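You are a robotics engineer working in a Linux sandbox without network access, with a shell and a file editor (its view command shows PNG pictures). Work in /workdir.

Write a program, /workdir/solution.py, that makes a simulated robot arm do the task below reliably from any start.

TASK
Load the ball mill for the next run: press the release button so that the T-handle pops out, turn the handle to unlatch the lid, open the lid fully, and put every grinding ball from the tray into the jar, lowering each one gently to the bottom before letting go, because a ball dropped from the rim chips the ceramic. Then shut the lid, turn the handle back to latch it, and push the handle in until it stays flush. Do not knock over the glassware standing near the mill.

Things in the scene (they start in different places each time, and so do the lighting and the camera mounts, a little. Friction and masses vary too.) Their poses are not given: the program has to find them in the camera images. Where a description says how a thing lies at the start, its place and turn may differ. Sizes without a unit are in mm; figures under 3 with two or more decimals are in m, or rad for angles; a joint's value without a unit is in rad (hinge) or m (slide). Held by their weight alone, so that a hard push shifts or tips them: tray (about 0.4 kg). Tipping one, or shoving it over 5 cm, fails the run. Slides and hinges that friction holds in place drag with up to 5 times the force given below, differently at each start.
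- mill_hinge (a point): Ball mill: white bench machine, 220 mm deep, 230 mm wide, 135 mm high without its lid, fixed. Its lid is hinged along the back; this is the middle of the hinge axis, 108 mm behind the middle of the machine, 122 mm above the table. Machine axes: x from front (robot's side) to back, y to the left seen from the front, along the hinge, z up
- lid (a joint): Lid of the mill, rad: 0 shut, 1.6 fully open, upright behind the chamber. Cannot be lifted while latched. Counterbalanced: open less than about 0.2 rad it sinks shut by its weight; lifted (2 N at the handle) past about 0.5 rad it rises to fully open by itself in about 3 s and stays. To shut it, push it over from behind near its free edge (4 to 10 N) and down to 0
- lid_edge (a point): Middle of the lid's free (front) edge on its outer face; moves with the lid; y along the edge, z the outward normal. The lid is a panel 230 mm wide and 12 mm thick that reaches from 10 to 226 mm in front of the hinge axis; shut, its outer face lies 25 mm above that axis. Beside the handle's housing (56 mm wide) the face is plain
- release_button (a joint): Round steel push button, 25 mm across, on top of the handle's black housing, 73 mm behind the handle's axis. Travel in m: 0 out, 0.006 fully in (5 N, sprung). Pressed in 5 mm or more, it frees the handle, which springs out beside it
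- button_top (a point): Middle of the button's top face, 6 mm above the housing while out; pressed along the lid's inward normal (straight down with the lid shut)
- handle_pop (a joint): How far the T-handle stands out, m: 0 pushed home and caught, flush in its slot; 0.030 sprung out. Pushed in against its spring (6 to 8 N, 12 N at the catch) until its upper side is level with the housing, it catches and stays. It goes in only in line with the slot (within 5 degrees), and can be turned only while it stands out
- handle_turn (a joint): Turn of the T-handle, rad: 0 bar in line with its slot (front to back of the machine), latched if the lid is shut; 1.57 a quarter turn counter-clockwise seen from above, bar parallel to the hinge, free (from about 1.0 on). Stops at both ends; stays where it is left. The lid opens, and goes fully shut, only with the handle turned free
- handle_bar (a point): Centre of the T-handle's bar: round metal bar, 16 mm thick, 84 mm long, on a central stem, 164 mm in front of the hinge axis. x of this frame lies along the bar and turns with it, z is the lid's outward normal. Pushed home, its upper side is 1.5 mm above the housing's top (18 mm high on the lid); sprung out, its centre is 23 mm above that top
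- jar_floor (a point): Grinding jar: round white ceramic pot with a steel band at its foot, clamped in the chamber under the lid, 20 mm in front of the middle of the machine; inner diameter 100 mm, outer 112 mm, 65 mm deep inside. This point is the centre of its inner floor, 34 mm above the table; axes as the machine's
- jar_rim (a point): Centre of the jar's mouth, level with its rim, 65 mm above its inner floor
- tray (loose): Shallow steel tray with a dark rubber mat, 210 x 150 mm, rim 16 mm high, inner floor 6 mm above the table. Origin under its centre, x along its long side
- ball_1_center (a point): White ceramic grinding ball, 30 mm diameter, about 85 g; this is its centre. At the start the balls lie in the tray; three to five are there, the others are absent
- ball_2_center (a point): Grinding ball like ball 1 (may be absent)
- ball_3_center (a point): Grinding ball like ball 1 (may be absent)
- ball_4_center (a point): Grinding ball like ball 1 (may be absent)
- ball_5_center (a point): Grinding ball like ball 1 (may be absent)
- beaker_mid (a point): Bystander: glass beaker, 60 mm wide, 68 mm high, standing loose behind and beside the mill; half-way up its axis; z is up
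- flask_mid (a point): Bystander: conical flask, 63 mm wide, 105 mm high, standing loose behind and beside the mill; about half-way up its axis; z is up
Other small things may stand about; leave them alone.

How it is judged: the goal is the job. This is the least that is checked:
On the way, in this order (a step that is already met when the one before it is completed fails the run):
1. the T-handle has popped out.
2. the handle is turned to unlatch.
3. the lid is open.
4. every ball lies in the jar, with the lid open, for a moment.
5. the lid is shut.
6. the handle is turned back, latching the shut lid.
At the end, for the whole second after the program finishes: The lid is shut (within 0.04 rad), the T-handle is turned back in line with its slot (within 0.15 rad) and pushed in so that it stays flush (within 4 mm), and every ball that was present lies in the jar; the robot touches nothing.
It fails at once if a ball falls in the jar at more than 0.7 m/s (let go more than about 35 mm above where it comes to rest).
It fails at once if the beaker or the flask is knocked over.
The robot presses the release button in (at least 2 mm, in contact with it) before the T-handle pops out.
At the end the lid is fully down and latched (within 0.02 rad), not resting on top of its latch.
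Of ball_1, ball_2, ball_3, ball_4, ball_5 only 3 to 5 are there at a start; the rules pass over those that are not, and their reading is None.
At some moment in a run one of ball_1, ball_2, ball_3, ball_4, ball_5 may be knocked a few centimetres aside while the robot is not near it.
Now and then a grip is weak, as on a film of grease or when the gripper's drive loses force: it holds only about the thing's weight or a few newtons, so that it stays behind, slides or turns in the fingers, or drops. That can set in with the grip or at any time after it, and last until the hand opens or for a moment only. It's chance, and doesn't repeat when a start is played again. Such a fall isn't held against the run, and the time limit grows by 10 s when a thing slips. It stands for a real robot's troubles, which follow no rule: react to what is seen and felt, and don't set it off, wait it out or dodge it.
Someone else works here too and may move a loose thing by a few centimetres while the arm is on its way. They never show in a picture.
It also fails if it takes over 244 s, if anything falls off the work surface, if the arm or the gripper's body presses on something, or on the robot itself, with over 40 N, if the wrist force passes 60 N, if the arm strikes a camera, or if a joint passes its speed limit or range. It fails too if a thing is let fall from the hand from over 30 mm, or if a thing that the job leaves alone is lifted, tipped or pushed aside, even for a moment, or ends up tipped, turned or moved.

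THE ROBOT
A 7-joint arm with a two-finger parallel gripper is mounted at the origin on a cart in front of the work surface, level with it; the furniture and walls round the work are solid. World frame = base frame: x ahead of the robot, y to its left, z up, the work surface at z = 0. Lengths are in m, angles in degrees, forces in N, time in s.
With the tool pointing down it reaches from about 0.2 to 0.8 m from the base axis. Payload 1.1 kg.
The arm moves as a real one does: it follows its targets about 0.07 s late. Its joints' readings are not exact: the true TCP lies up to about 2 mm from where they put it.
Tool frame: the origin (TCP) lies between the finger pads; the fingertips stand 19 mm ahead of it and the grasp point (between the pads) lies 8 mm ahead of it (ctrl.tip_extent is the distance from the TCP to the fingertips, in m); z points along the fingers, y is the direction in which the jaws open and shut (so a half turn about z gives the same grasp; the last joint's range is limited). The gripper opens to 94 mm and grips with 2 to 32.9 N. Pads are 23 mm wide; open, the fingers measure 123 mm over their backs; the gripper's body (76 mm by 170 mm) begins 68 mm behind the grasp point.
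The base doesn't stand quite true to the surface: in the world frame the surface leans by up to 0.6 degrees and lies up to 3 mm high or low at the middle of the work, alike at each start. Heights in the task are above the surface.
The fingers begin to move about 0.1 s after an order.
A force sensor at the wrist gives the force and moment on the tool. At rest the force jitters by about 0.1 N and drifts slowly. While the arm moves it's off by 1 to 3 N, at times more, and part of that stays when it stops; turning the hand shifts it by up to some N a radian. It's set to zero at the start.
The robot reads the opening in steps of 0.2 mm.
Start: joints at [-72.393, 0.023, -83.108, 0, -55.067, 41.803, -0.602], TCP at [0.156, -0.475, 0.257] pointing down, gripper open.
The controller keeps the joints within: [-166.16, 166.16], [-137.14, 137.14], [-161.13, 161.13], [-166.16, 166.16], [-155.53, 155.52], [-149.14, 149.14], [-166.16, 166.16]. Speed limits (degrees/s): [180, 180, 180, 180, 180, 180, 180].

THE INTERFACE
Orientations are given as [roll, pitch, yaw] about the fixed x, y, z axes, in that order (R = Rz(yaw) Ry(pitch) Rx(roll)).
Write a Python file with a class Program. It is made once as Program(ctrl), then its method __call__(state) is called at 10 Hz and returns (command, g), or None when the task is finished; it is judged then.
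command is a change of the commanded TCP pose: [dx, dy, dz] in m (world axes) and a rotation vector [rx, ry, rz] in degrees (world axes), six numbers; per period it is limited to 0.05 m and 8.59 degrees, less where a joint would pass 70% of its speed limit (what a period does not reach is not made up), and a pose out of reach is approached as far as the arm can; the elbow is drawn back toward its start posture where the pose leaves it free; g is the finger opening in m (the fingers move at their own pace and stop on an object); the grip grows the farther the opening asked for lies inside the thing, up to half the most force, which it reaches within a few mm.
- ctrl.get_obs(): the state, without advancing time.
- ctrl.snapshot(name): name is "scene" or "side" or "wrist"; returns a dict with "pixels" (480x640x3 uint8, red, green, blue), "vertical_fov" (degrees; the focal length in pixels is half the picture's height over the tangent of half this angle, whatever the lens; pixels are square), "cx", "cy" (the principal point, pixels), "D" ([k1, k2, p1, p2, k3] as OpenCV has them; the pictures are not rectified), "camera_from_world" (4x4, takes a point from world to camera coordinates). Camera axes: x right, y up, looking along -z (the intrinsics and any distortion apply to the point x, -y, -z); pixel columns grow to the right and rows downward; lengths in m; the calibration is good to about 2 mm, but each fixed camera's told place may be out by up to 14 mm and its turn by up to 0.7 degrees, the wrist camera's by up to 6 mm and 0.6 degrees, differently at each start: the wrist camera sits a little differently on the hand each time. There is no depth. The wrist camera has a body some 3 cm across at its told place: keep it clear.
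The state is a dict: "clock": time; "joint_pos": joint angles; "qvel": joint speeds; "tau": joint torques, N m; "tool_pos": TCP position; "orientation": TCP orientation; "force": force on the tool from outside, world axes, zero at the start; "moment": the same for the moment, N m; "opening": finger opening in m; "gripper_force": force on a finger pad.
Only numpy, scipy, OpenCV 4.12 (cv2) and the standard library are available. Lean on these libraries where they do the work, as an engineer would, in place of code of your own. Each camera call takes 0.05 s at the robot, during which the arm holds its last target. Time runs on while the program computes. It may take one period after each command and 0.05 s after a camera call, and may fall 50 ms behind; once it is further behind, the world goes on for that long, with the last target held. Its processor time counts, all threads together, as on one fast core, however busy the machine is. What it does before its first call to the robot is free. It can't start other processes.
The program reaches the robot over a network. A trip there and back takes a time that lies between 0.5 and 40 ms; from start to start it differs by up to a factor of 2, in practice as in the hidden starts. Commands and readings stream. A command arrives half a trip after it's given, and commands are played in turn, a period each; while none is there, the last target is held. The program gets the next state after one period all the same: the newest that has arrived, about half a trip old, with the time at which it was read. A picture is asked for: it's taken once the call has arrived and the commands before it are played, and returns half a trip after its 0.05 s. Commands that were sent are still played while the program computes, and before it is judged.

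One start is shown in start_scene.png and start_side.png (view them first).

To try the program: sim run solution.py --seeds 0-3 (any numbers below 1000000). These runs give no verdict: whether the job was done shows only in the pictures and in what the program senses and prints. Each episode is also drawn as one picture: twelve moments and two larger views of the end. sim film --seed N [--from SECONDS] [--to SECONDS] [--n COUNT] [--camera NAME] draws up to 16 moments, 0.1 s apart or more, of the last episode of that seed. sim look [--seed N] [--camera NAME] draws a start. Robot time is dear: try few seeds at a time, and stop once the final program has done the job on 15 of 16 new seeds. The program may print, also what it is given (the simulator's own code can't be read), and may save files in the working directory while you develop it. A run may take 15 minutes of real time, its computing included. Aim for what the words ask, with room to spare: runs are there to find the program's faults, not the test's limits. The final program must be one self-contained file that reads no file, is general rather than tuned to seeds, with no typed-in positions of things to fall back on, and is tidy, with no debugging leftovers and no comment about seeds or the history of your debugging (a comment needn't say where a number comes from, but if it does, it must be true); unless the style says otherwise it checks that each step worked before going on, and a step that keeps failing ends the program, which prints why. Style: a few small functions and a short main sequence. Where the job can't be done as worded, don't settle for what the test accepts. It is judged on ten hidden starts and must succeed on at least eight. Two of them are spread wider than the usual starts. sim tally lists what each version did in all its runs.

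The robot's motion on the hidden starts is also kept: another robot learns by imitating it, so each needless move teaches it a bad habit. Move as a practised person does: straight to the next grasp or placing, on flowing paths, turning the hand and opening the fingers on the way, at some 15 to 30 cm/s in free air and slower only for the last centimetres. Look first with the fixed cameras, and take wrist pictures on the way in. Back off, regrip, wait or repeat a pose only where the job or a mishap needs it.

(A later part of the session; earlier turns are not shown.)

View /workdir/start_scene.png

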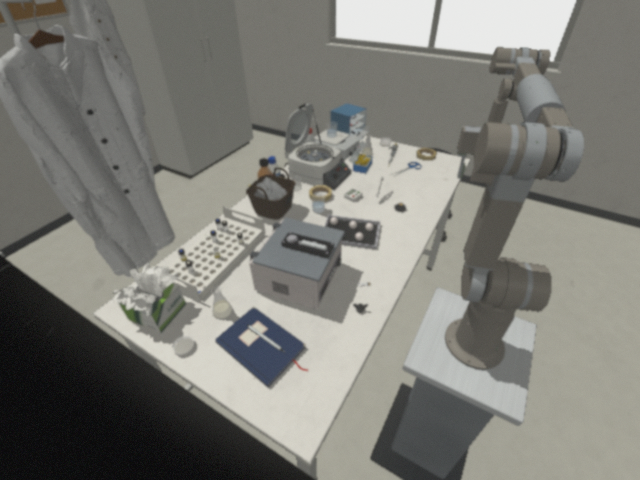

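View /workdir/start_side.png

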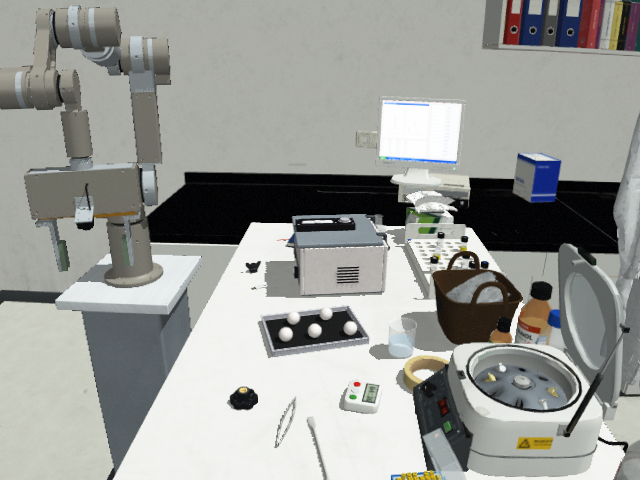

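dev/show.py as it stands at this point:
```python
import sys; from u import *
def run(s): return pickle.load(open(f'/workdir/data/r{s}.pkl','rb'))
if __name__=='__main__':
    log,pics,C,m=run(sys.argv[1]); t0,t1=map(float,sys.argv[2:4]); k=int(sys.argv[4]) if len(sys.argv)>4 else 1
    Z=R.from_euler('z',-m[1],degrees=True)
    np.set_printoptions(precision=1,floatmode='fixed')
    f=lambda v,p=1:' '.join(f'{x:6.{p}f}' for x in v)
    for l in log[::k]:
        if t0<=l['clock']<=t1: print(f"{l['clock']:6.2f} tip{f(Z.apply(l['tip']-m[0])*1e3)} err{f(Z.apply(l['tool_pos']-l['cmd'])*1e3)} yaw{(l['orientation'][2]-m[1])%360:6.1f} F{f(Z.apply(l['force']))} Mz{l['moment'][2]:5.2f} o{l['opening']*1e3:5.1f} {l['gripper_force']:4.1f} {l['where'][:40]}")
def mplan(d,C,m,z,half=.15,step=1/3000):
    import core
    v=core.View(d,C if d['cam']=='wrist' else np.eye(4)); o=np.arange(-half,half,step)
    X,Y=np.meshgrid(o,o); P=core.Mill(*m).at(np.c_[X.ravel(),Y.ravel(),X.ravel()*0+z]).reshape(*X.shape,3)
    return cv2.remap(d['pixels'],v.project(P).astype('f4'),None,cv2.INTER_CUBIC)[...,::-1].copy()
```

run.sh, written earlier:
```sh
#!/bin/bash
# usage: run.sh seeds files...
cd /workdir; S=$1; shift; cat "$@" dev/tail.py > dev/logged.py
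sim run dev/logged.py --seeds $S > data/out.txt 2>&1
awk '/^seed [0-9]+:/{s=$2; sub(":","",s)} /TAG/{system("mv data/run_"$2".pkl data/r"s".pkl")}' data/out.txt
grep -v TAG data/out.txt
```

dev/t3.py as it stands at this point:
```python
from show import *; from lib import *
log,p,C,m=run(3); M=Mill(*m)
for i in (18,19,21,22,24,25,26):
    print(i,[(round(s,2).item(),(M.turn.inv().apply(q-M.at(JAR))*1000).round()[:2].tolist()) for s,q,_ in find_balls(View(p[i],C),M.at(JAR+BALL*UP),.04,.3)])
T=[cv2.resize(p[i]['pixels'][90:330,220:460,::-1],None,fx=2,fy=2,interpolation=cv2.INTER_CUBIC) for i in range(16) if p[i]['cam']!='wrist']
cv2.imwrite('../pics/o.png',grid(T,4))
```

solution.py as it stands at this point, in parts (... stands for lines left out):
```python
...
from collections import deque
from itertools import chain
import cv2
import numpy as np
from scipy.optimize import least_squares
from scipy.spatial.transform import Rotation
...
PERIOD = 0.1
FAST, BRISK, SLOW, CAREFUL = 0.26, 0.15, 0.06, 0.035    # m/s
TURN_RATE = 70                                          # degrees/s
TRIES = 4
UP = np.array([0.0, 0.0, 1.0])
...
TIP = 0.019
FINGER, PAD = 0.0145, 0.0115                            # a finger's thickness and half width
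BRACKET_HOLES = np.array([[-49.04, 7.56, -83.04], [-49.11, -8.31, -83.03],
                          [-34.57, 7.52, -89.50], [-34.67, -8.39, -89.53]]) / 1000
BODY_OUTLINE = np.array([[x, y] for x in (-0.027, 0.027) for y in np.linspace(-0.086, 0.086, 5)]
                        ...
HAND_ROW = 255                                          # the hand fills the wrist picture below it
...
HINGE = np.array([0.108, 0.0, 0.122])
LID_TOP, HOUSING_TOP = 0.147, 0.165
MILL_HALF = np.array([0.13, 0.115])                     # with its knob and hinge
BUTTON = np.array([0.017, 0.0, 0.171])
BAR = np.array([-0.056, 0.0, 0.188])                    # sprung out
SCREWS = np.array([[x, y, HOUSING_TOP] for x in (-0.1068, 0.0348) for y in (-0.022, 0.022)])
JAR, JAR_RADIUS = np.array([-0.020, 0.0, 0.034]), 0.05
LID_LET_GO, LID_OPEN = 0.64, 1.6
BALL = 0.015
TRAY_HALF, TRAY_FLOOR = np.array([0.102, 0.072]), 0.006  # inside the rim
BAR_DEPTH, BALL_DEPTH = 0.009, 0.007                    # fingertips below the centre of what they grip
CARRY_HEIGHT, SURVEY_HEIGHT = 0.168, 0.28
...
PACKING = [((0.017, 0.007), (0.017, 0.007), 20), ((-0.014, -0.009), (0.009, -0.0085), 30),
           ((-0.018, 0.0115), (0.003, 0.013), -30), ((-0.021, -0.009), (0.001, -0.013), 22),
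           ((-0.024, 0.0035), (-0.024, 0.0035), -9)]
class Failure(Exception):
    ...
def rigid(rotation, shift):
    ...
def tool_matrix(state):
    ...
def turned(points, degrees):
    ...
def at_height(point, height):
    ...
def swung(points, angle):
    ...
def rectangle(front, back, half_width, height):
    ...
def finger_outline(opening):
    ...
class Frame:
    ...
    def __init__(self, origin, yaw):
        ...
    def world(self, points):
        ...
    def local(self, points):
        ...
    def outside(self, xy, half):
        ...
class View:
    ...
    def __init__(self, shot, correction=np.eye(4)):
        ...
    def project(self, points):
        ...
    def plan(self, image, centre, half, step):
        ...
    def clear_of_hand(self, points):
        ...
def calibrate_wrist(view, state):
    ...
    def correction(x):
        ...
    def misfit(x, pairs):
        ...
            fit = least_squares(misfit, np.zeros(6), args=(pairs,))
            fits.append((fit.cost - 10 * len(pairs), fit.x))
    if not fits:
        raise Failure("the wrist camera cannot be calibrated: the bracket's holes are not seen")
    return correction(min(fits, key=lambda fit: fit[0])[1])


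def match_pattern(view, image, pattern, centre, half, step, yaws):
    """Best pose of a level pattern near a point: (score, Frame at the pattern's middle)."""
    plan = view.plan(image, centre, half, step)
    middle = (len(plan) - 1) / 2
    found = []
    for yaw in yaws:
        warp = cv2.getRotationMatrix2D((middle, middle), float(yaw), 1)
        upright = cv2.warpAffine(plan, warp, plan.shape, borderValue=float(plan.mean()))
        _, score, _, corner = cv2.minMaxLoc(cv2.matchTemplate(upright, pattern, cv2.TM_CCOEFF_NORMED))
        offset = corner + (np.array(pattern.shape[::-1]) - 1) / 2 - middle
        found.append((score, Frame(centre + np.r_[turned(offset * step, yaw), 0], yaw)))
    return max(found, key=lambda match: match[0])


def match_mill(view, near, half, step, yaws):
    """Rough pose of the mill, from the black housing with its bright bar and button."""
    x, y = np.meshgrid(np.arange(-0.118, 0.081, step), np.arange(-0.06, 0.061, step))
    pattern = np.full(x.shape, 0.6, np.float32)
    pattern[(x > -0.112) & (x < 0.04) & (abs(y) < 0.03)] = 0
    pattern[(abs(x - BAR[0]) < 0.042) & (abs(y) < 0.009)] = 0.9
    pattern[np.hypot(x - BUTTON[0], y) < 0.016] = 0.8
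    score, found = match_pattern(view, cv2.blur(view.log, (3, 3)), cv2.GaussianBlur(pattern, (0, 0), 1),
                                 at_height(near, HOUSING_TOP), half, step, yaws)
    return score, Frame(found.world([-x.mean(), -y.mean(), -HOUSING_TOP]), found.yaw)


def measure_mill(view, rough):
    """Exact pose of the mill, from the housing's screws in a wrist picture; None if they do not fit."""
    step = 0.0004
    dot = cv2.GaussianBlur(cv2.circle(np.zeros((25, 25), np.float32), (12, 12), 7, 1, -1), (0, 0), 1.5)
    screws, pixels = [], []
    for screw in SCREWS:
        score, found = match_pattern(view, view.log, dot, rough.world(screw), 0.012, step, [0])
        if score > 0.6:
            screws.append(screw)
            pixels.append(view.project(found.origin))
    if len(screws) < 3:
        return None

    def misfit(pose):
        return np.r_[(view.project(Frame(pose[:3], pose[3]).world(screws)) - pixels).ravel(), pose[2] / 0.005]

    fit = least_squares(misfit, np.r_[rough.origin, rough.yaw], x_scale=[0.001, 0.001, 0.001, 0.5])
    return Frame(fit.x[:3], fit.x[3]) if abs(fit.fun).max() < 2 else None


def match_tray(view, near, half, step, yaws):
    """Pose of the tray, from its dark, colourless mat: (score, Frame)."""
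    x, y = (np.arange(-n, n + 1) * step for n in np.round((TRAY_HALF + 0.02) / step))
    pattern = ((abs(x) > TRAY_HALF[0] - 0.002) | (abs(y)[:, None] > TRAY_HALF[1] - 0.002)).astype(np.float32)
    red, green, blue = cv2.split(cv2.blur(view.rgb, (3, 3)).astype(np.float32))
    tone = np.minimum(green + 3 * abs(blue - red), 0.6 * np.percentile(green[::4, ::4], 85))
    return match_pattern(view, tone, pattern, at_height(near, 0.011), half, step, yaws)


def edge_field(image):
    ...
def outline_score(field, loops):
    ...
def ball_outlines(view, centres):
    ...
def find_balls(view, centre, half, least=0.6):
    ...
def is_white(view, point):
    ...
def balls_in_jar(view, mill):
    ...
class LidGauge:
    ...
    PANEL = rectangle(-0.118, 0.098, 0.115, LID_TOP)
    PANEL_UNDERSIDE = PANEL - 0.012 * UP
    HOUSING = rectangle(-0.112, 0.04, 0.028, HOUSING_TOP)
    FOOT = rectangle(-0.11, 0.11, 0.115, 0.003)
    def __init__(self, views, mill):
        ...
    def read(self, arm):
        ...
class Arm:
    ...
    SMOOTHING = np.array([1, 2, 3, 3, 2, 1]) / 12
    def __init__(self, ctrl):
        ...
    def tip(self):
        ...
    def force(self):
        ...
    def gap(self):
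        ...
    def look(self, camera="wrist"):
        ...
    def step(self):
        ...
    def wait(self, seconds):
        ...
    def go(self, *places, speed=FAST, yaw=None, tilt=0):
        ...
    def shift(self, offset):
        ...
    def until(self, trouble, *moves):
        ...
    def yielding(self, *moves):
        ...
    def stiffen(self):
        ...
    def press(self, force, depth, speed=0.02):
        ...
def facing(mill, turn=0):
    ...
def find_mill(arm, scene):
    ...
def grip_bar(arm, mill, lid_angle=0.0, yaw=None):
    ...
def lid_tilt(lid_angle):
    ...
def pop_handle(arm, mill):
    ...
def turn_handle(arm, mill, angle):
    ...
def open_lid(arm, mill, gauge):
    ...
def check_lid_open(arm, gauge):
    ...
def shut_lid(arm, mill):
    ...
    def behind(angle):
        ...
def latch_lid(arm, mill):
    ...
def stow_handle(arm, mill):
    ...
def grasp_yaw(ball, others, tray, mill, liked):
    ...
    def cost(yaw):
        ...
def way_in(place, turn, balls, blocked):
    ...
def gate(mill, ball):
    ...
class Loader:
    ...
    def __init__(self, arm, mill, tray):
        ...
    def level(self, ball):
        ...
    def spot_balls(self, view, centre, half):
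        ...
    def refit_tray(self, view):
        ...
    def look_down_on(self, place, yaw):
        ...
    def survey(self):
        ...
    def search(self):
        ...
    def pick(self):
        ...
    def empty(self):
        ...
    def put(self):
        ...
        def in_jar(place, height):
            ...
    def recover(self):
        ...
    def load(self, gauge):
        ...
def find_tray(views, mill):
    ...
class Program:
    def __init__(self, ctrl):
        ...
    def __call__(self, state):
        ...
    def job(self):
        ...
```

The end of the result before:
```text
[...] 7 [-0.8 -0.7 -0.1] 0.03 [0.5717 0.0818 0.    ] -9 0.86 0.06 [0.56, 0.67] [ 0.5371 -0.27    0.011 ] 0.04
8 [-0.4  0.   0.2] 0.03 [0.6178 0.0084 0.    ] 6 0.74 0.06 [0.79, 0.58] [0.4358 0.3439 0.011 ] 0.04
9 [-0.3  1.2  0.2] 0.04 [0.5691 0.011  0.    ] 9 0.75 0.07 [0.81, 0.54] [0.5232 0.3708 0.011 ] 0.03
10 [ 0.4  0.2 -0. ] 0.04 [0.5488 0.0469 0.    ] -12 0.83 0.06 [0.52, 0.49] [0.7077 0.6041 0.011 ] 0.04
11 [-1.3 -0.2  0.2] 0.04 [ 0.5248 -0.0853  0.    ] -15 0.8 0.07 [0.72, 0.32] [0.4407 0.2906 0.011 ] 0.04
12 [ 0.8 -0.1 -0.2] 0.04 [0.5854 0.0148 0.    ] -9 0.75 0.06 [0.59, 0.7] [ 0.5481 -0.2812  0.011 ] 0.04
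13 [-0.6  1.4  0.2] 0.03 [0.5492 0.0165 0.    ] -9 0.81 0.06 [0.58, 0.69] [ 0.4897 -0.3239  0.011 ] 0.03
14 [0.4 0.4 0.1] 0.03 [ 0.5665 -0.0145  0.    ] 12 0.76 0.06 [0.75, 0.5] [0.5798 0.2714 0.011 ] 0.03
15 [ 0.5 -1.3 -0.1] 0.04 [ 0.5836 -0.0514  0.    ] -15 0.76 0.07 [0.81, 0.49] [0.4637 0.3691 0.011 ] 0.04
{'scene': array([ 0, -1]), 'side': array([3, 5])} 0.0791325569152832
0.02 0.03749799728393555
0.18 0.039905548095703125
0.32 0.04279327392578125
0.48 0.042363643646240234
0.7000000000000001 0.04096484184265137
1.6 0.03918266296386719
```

```bash
cd /workdir/dev; cat > t5.py <<'E'
import sys; sys.path.insert(0,'..')
from show import *; from solution import *; import solution
T=[]
for s in range(16):
    d=load(s); V={n:View(d[n]) for n in('scene','side')}
    sc,m=match_mill(V['scene'],[.5,0],.42,.004,np.arange(-60,61,3))
    for v in V.values():
        c=m.world([-.06,.32*np.sign(m.local(v.eye)[1]),0.011])
        sc,f=match_tray(v,c,.3,.005,np.arange(-90,90,7.5))
        im=v.plan(v.rgb,c,.3,.0025)[...,::-1].copy()
        r=(f.world(rectangle(-.105,.105,.075,0))-c)[:,:2]/.0025+120
        cv2.polylines(im,[r.astype('i4')],1,(0,0,255));cv2.putText(im,f'{s} {sc:.2f}',(5,20),0,.7,(0,200,0),2);T.append(im)
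cv2.imwrite('../pics/o.png',grid(T,8))
E
python3 t5.py
```

View /workdir/pics/o.png

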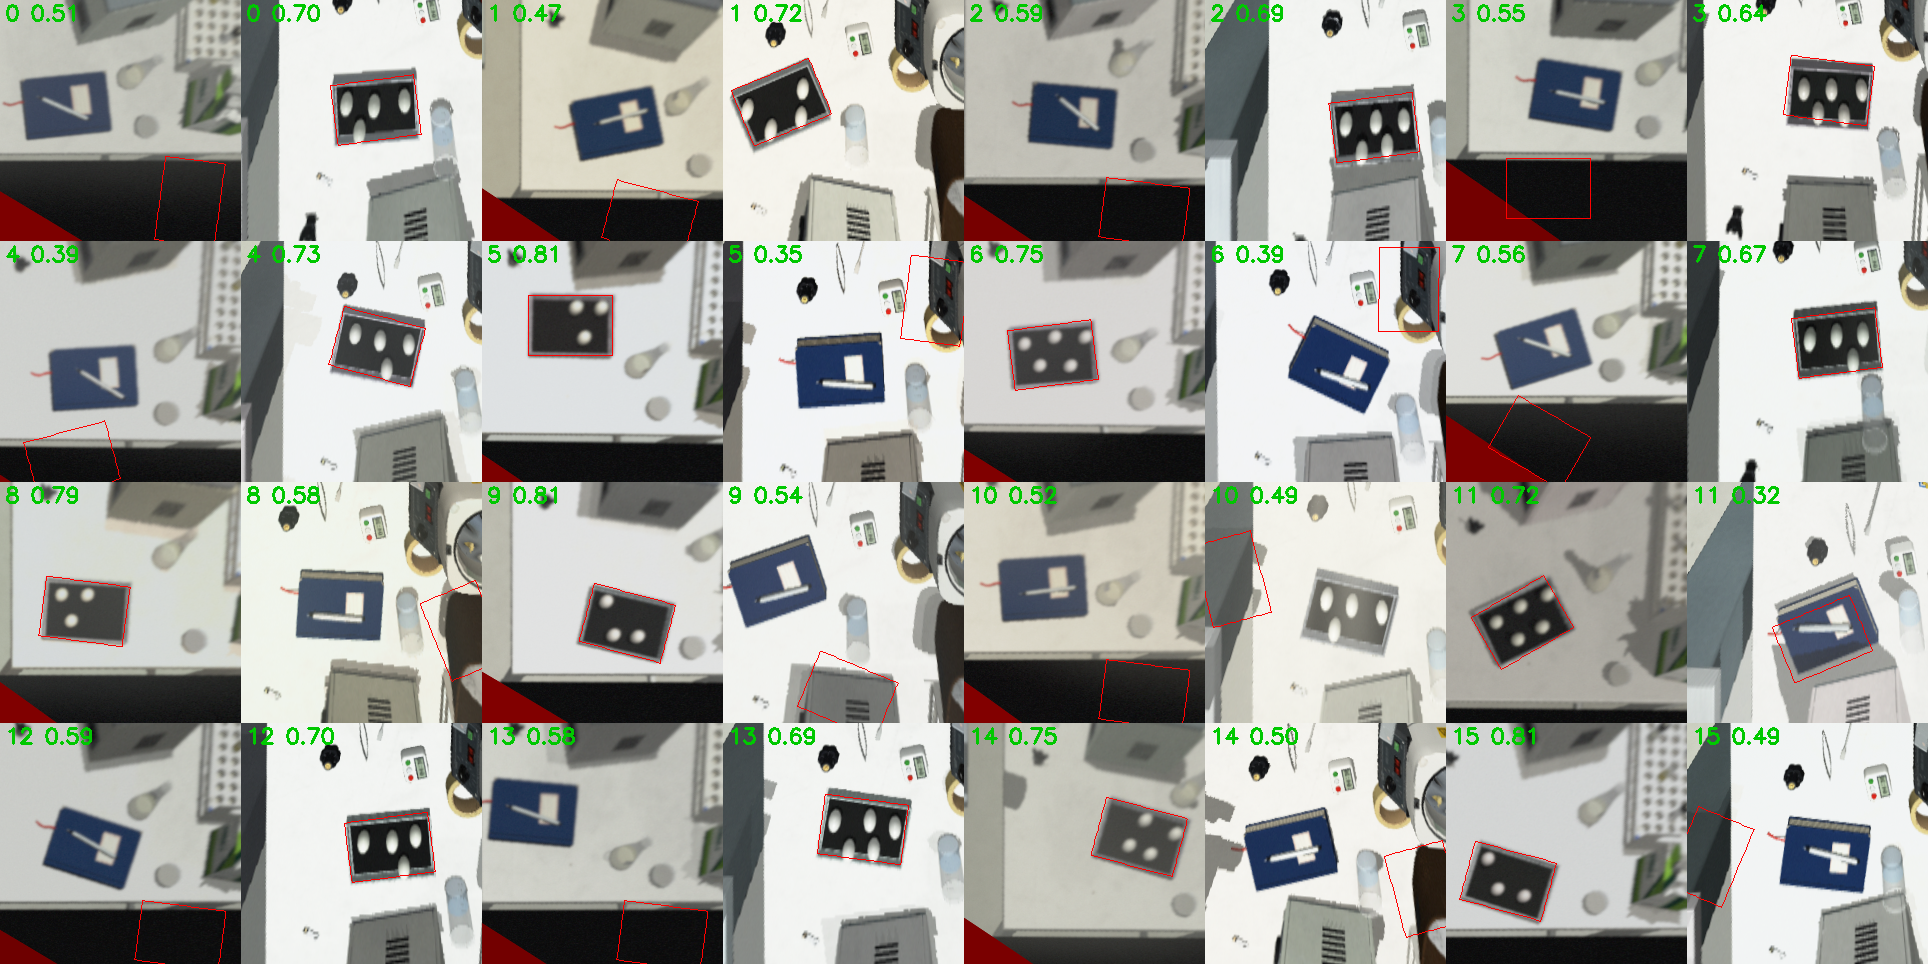

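```bash
cd /workdir; python3 - <<'E'
s=open('solution.py').read()
def rep(a,b):
    global s
    assert s.count(a)==1,a; s=s.replace(a,b)
rep('''def match_pattern(view, image, pattern, centre, half, step, yaws):
    """Best pose of a level pattern near a point: (score, Frame at the pattern's middle)."""
    plan = view.plan(image, centre, half, step)
''','''def match_pattern(plan, pattern, centre, step, yaws):
    """Best pose of a pattern in a plan view round a centre: (score, Frame at the pattern's middle)."""
''')
rep('''    score, found = match_pattern(view, cv2.blur(view.log, (3, 3)), cv2.GaussianBlur(pattern, (0, 0), 1),
                                 at_height(near, HOUSING_TOP), half, step, yaws)
''','''    centre = at_height(near, HOUSING_TOP)
    plan = view.plan(cv2.blur(view.log, (3, 3)), centre, half, step)
    score, found = match_pattern(plan, cv2.GaussianBlur(pattern, (0, 0), 1), centre, step, yaws)
''')
rep('''        score, found = match_pattern(view, view.log, dot, rough.world(screw), 0.012, step, [0])
''','''        near = rough.world(screw)
        score, found = match_pattern(view.plan(view.log, near, 0.012, step), dot, near, step, [0])
''')
rep('''    tone = np.minimum(green + 3 * abs(blue - red), 0.6 * np.percentile(green[::4, ::4], 85))
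    return match_pattern(view, tone, pattern, at_height(near, 0.011), half, step, yaws)
''','''    centre = at_height(near, 0.011)
    plan = view.plan(np.log(green + 4 * np.maximum(blue - red - 8, 0) + 20), centre, half, step)
    ball, tray = (np.ones((2 * round(size / step) + 1,) * 2) for size in (0.02, 0.1))
    plan = cv2.morphologyEx(plan, cv2.MORPH_OPEN, ball)
    darkness = cv2.morphologyEx(plan, cv2.MORPH_BLACKHAT, tray)
    return match_pattern(-darkness, pattern, centre, step, yaws)
''')
open('solution.py','w').write(s)
E
cd dev; python3 t5.py
```

View /workdir/pics/o.png

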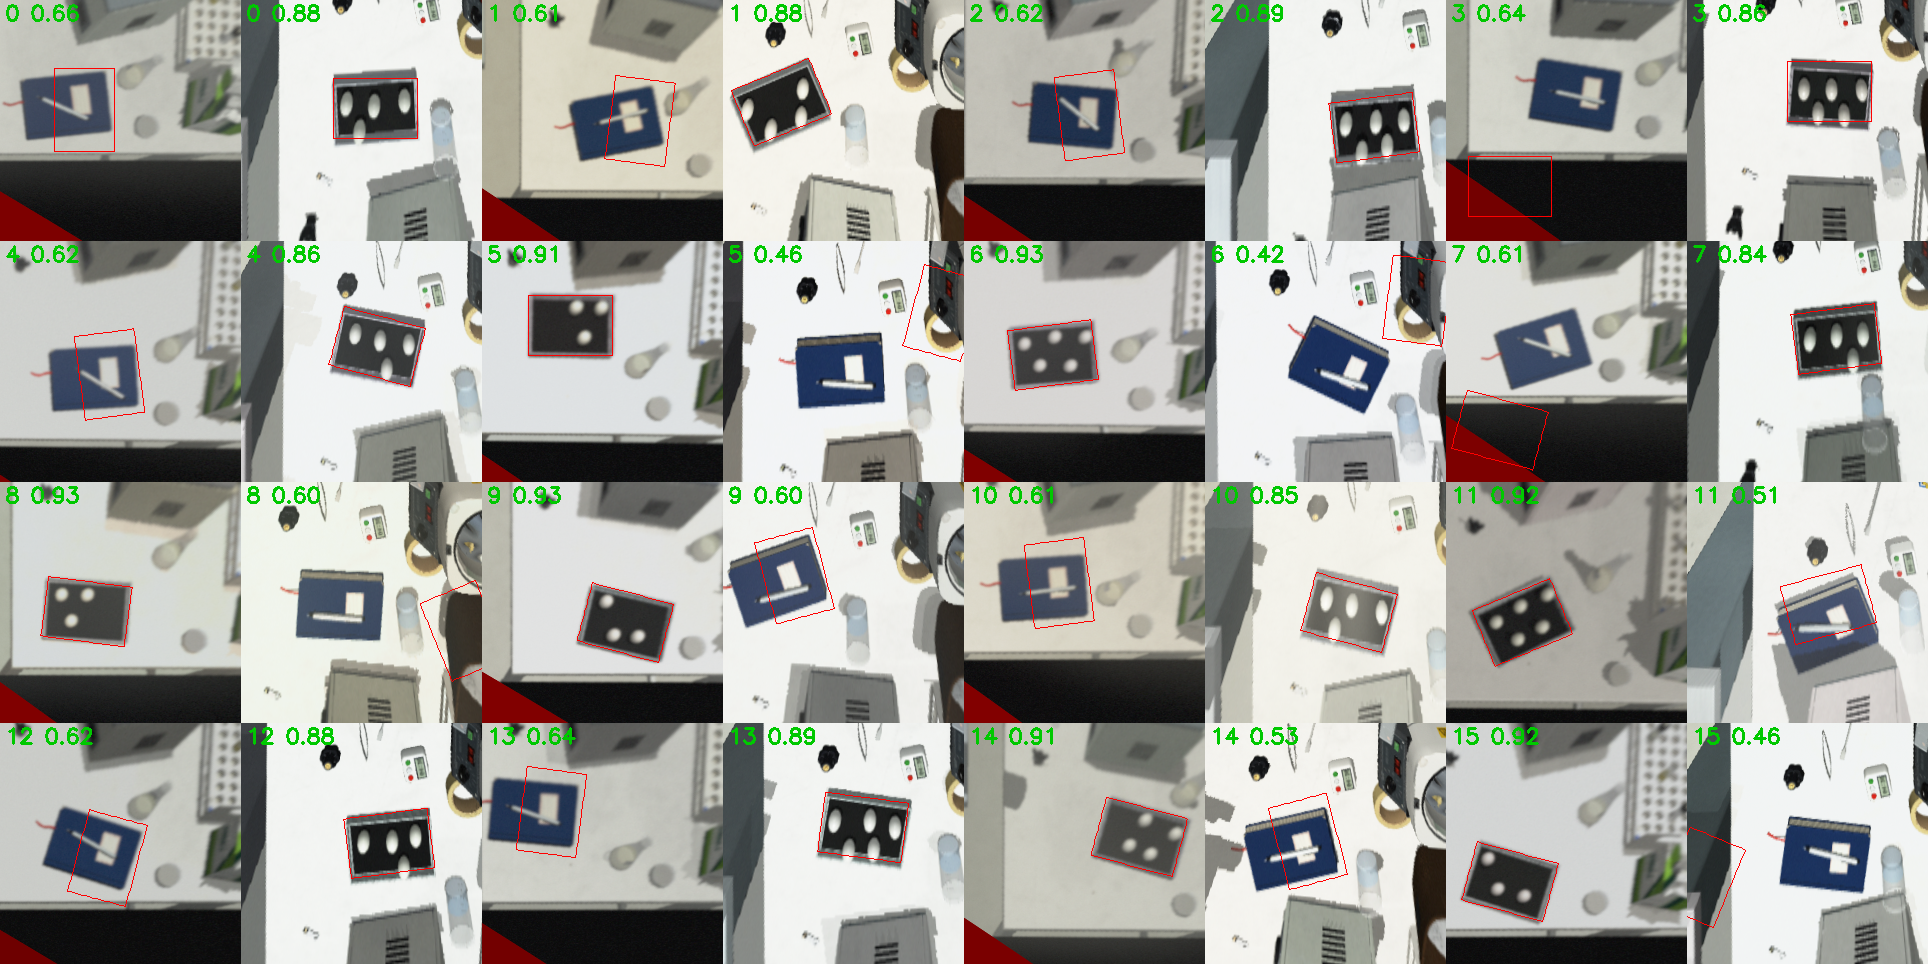

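```bash
cd /workdir; dev/run.sh 3 solution.py
```

```text
seed 3: ran (59.1 s, 0.07 s of it while the program computed)
  peaks (forces smoothed over 0.04 s; joint_speed as a share of its limit): {'wrist_N': 18.53, 'joint_speed': 0.52}; upsets: ['ball_5 knocked at 29.9 s']
  printed:
    2.8 measure_mill ([565, 84, -1], np.float64(2.2))
    5.1   press True [ 17.3  -0.2 163.4] [-3.3 -0.6 11.5]
    12.5 refit_tray (True, [568, -272, 11], 5.0)
    12.5 spot_balls [[604, -236], [649, -301], [504, -306], [573, -304], [539, -243]]
    13.2 spot_balls [[605, -236], [539, -243], [505, -306], [574, -304], [649, -302]]
    14.7 read 1.6
    16.7 way_in ([17, 7], 20, 'balls', [])
    19.3   press True [-2.6  6.4 37.3] [-0.7 -0.4  1.4]
    21.5 spot_balls [[605, -238], [540, -244], [649, -303], [574, -305]]
    24.6 way_in ([-14, -9], 30, 'balls', [[18, 6]])
    27.8   press True [-10.5  -9.4  41.1] [-5.6 -3.1  5.7]
    30.1 spot_balls [[639, -265], [606, -235], [575, -303]]
    33.5 way_in ([-16, 19], -50, 'balls', [[28, 17], [-3, -4]])
    35.8   press True [-31.6  17.9  41.3] [-1.4 -5.9 10.7]
    38.4 spot_balls [[637, -221], [564, -219]]
    38.4 refit_tray (True, [572, -264, 11], 2.5)
    42.1 way_in ([-15, -5], -28, 'balls', [[26, 15], [0, -13], [-32, 4]])
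    44.8   press True [-30.2  -5.5  42.5] [ 4.6 -3.6  7.7]
    46.8 spot_balls [[566, -215]]
    50.0 way_in ([12, 4], 41, 'balls', [[-3, -10], [-31, -12], [28, 16]])
    52.6 way_in ([-16, 18], -49, 'balls', [[22, -26], [-4, -7], [28, 17]])
    55.0 way_in ([-18, -7], 1, 'balls', [[23, -26], [-3, -7], [28, 18], [-33, -5]])
    56.6 way_in ([-24, 4], -9, 'balls', [[2, 3], [31, -14], [28, 20]])
    Stopped: there is no room for a ball on the jar's floor
    {'find_mill': 3, 'pop_handle': 13, 'turn_handle': 10, 'open_lid': 8, 'load/survey': 3, 'load/pick': 4, 'load/put': 19, 'load/go': 18, '': 6}
seed 3 drawn, picture: /workdir/pics/film_20_3.png
1 run
```

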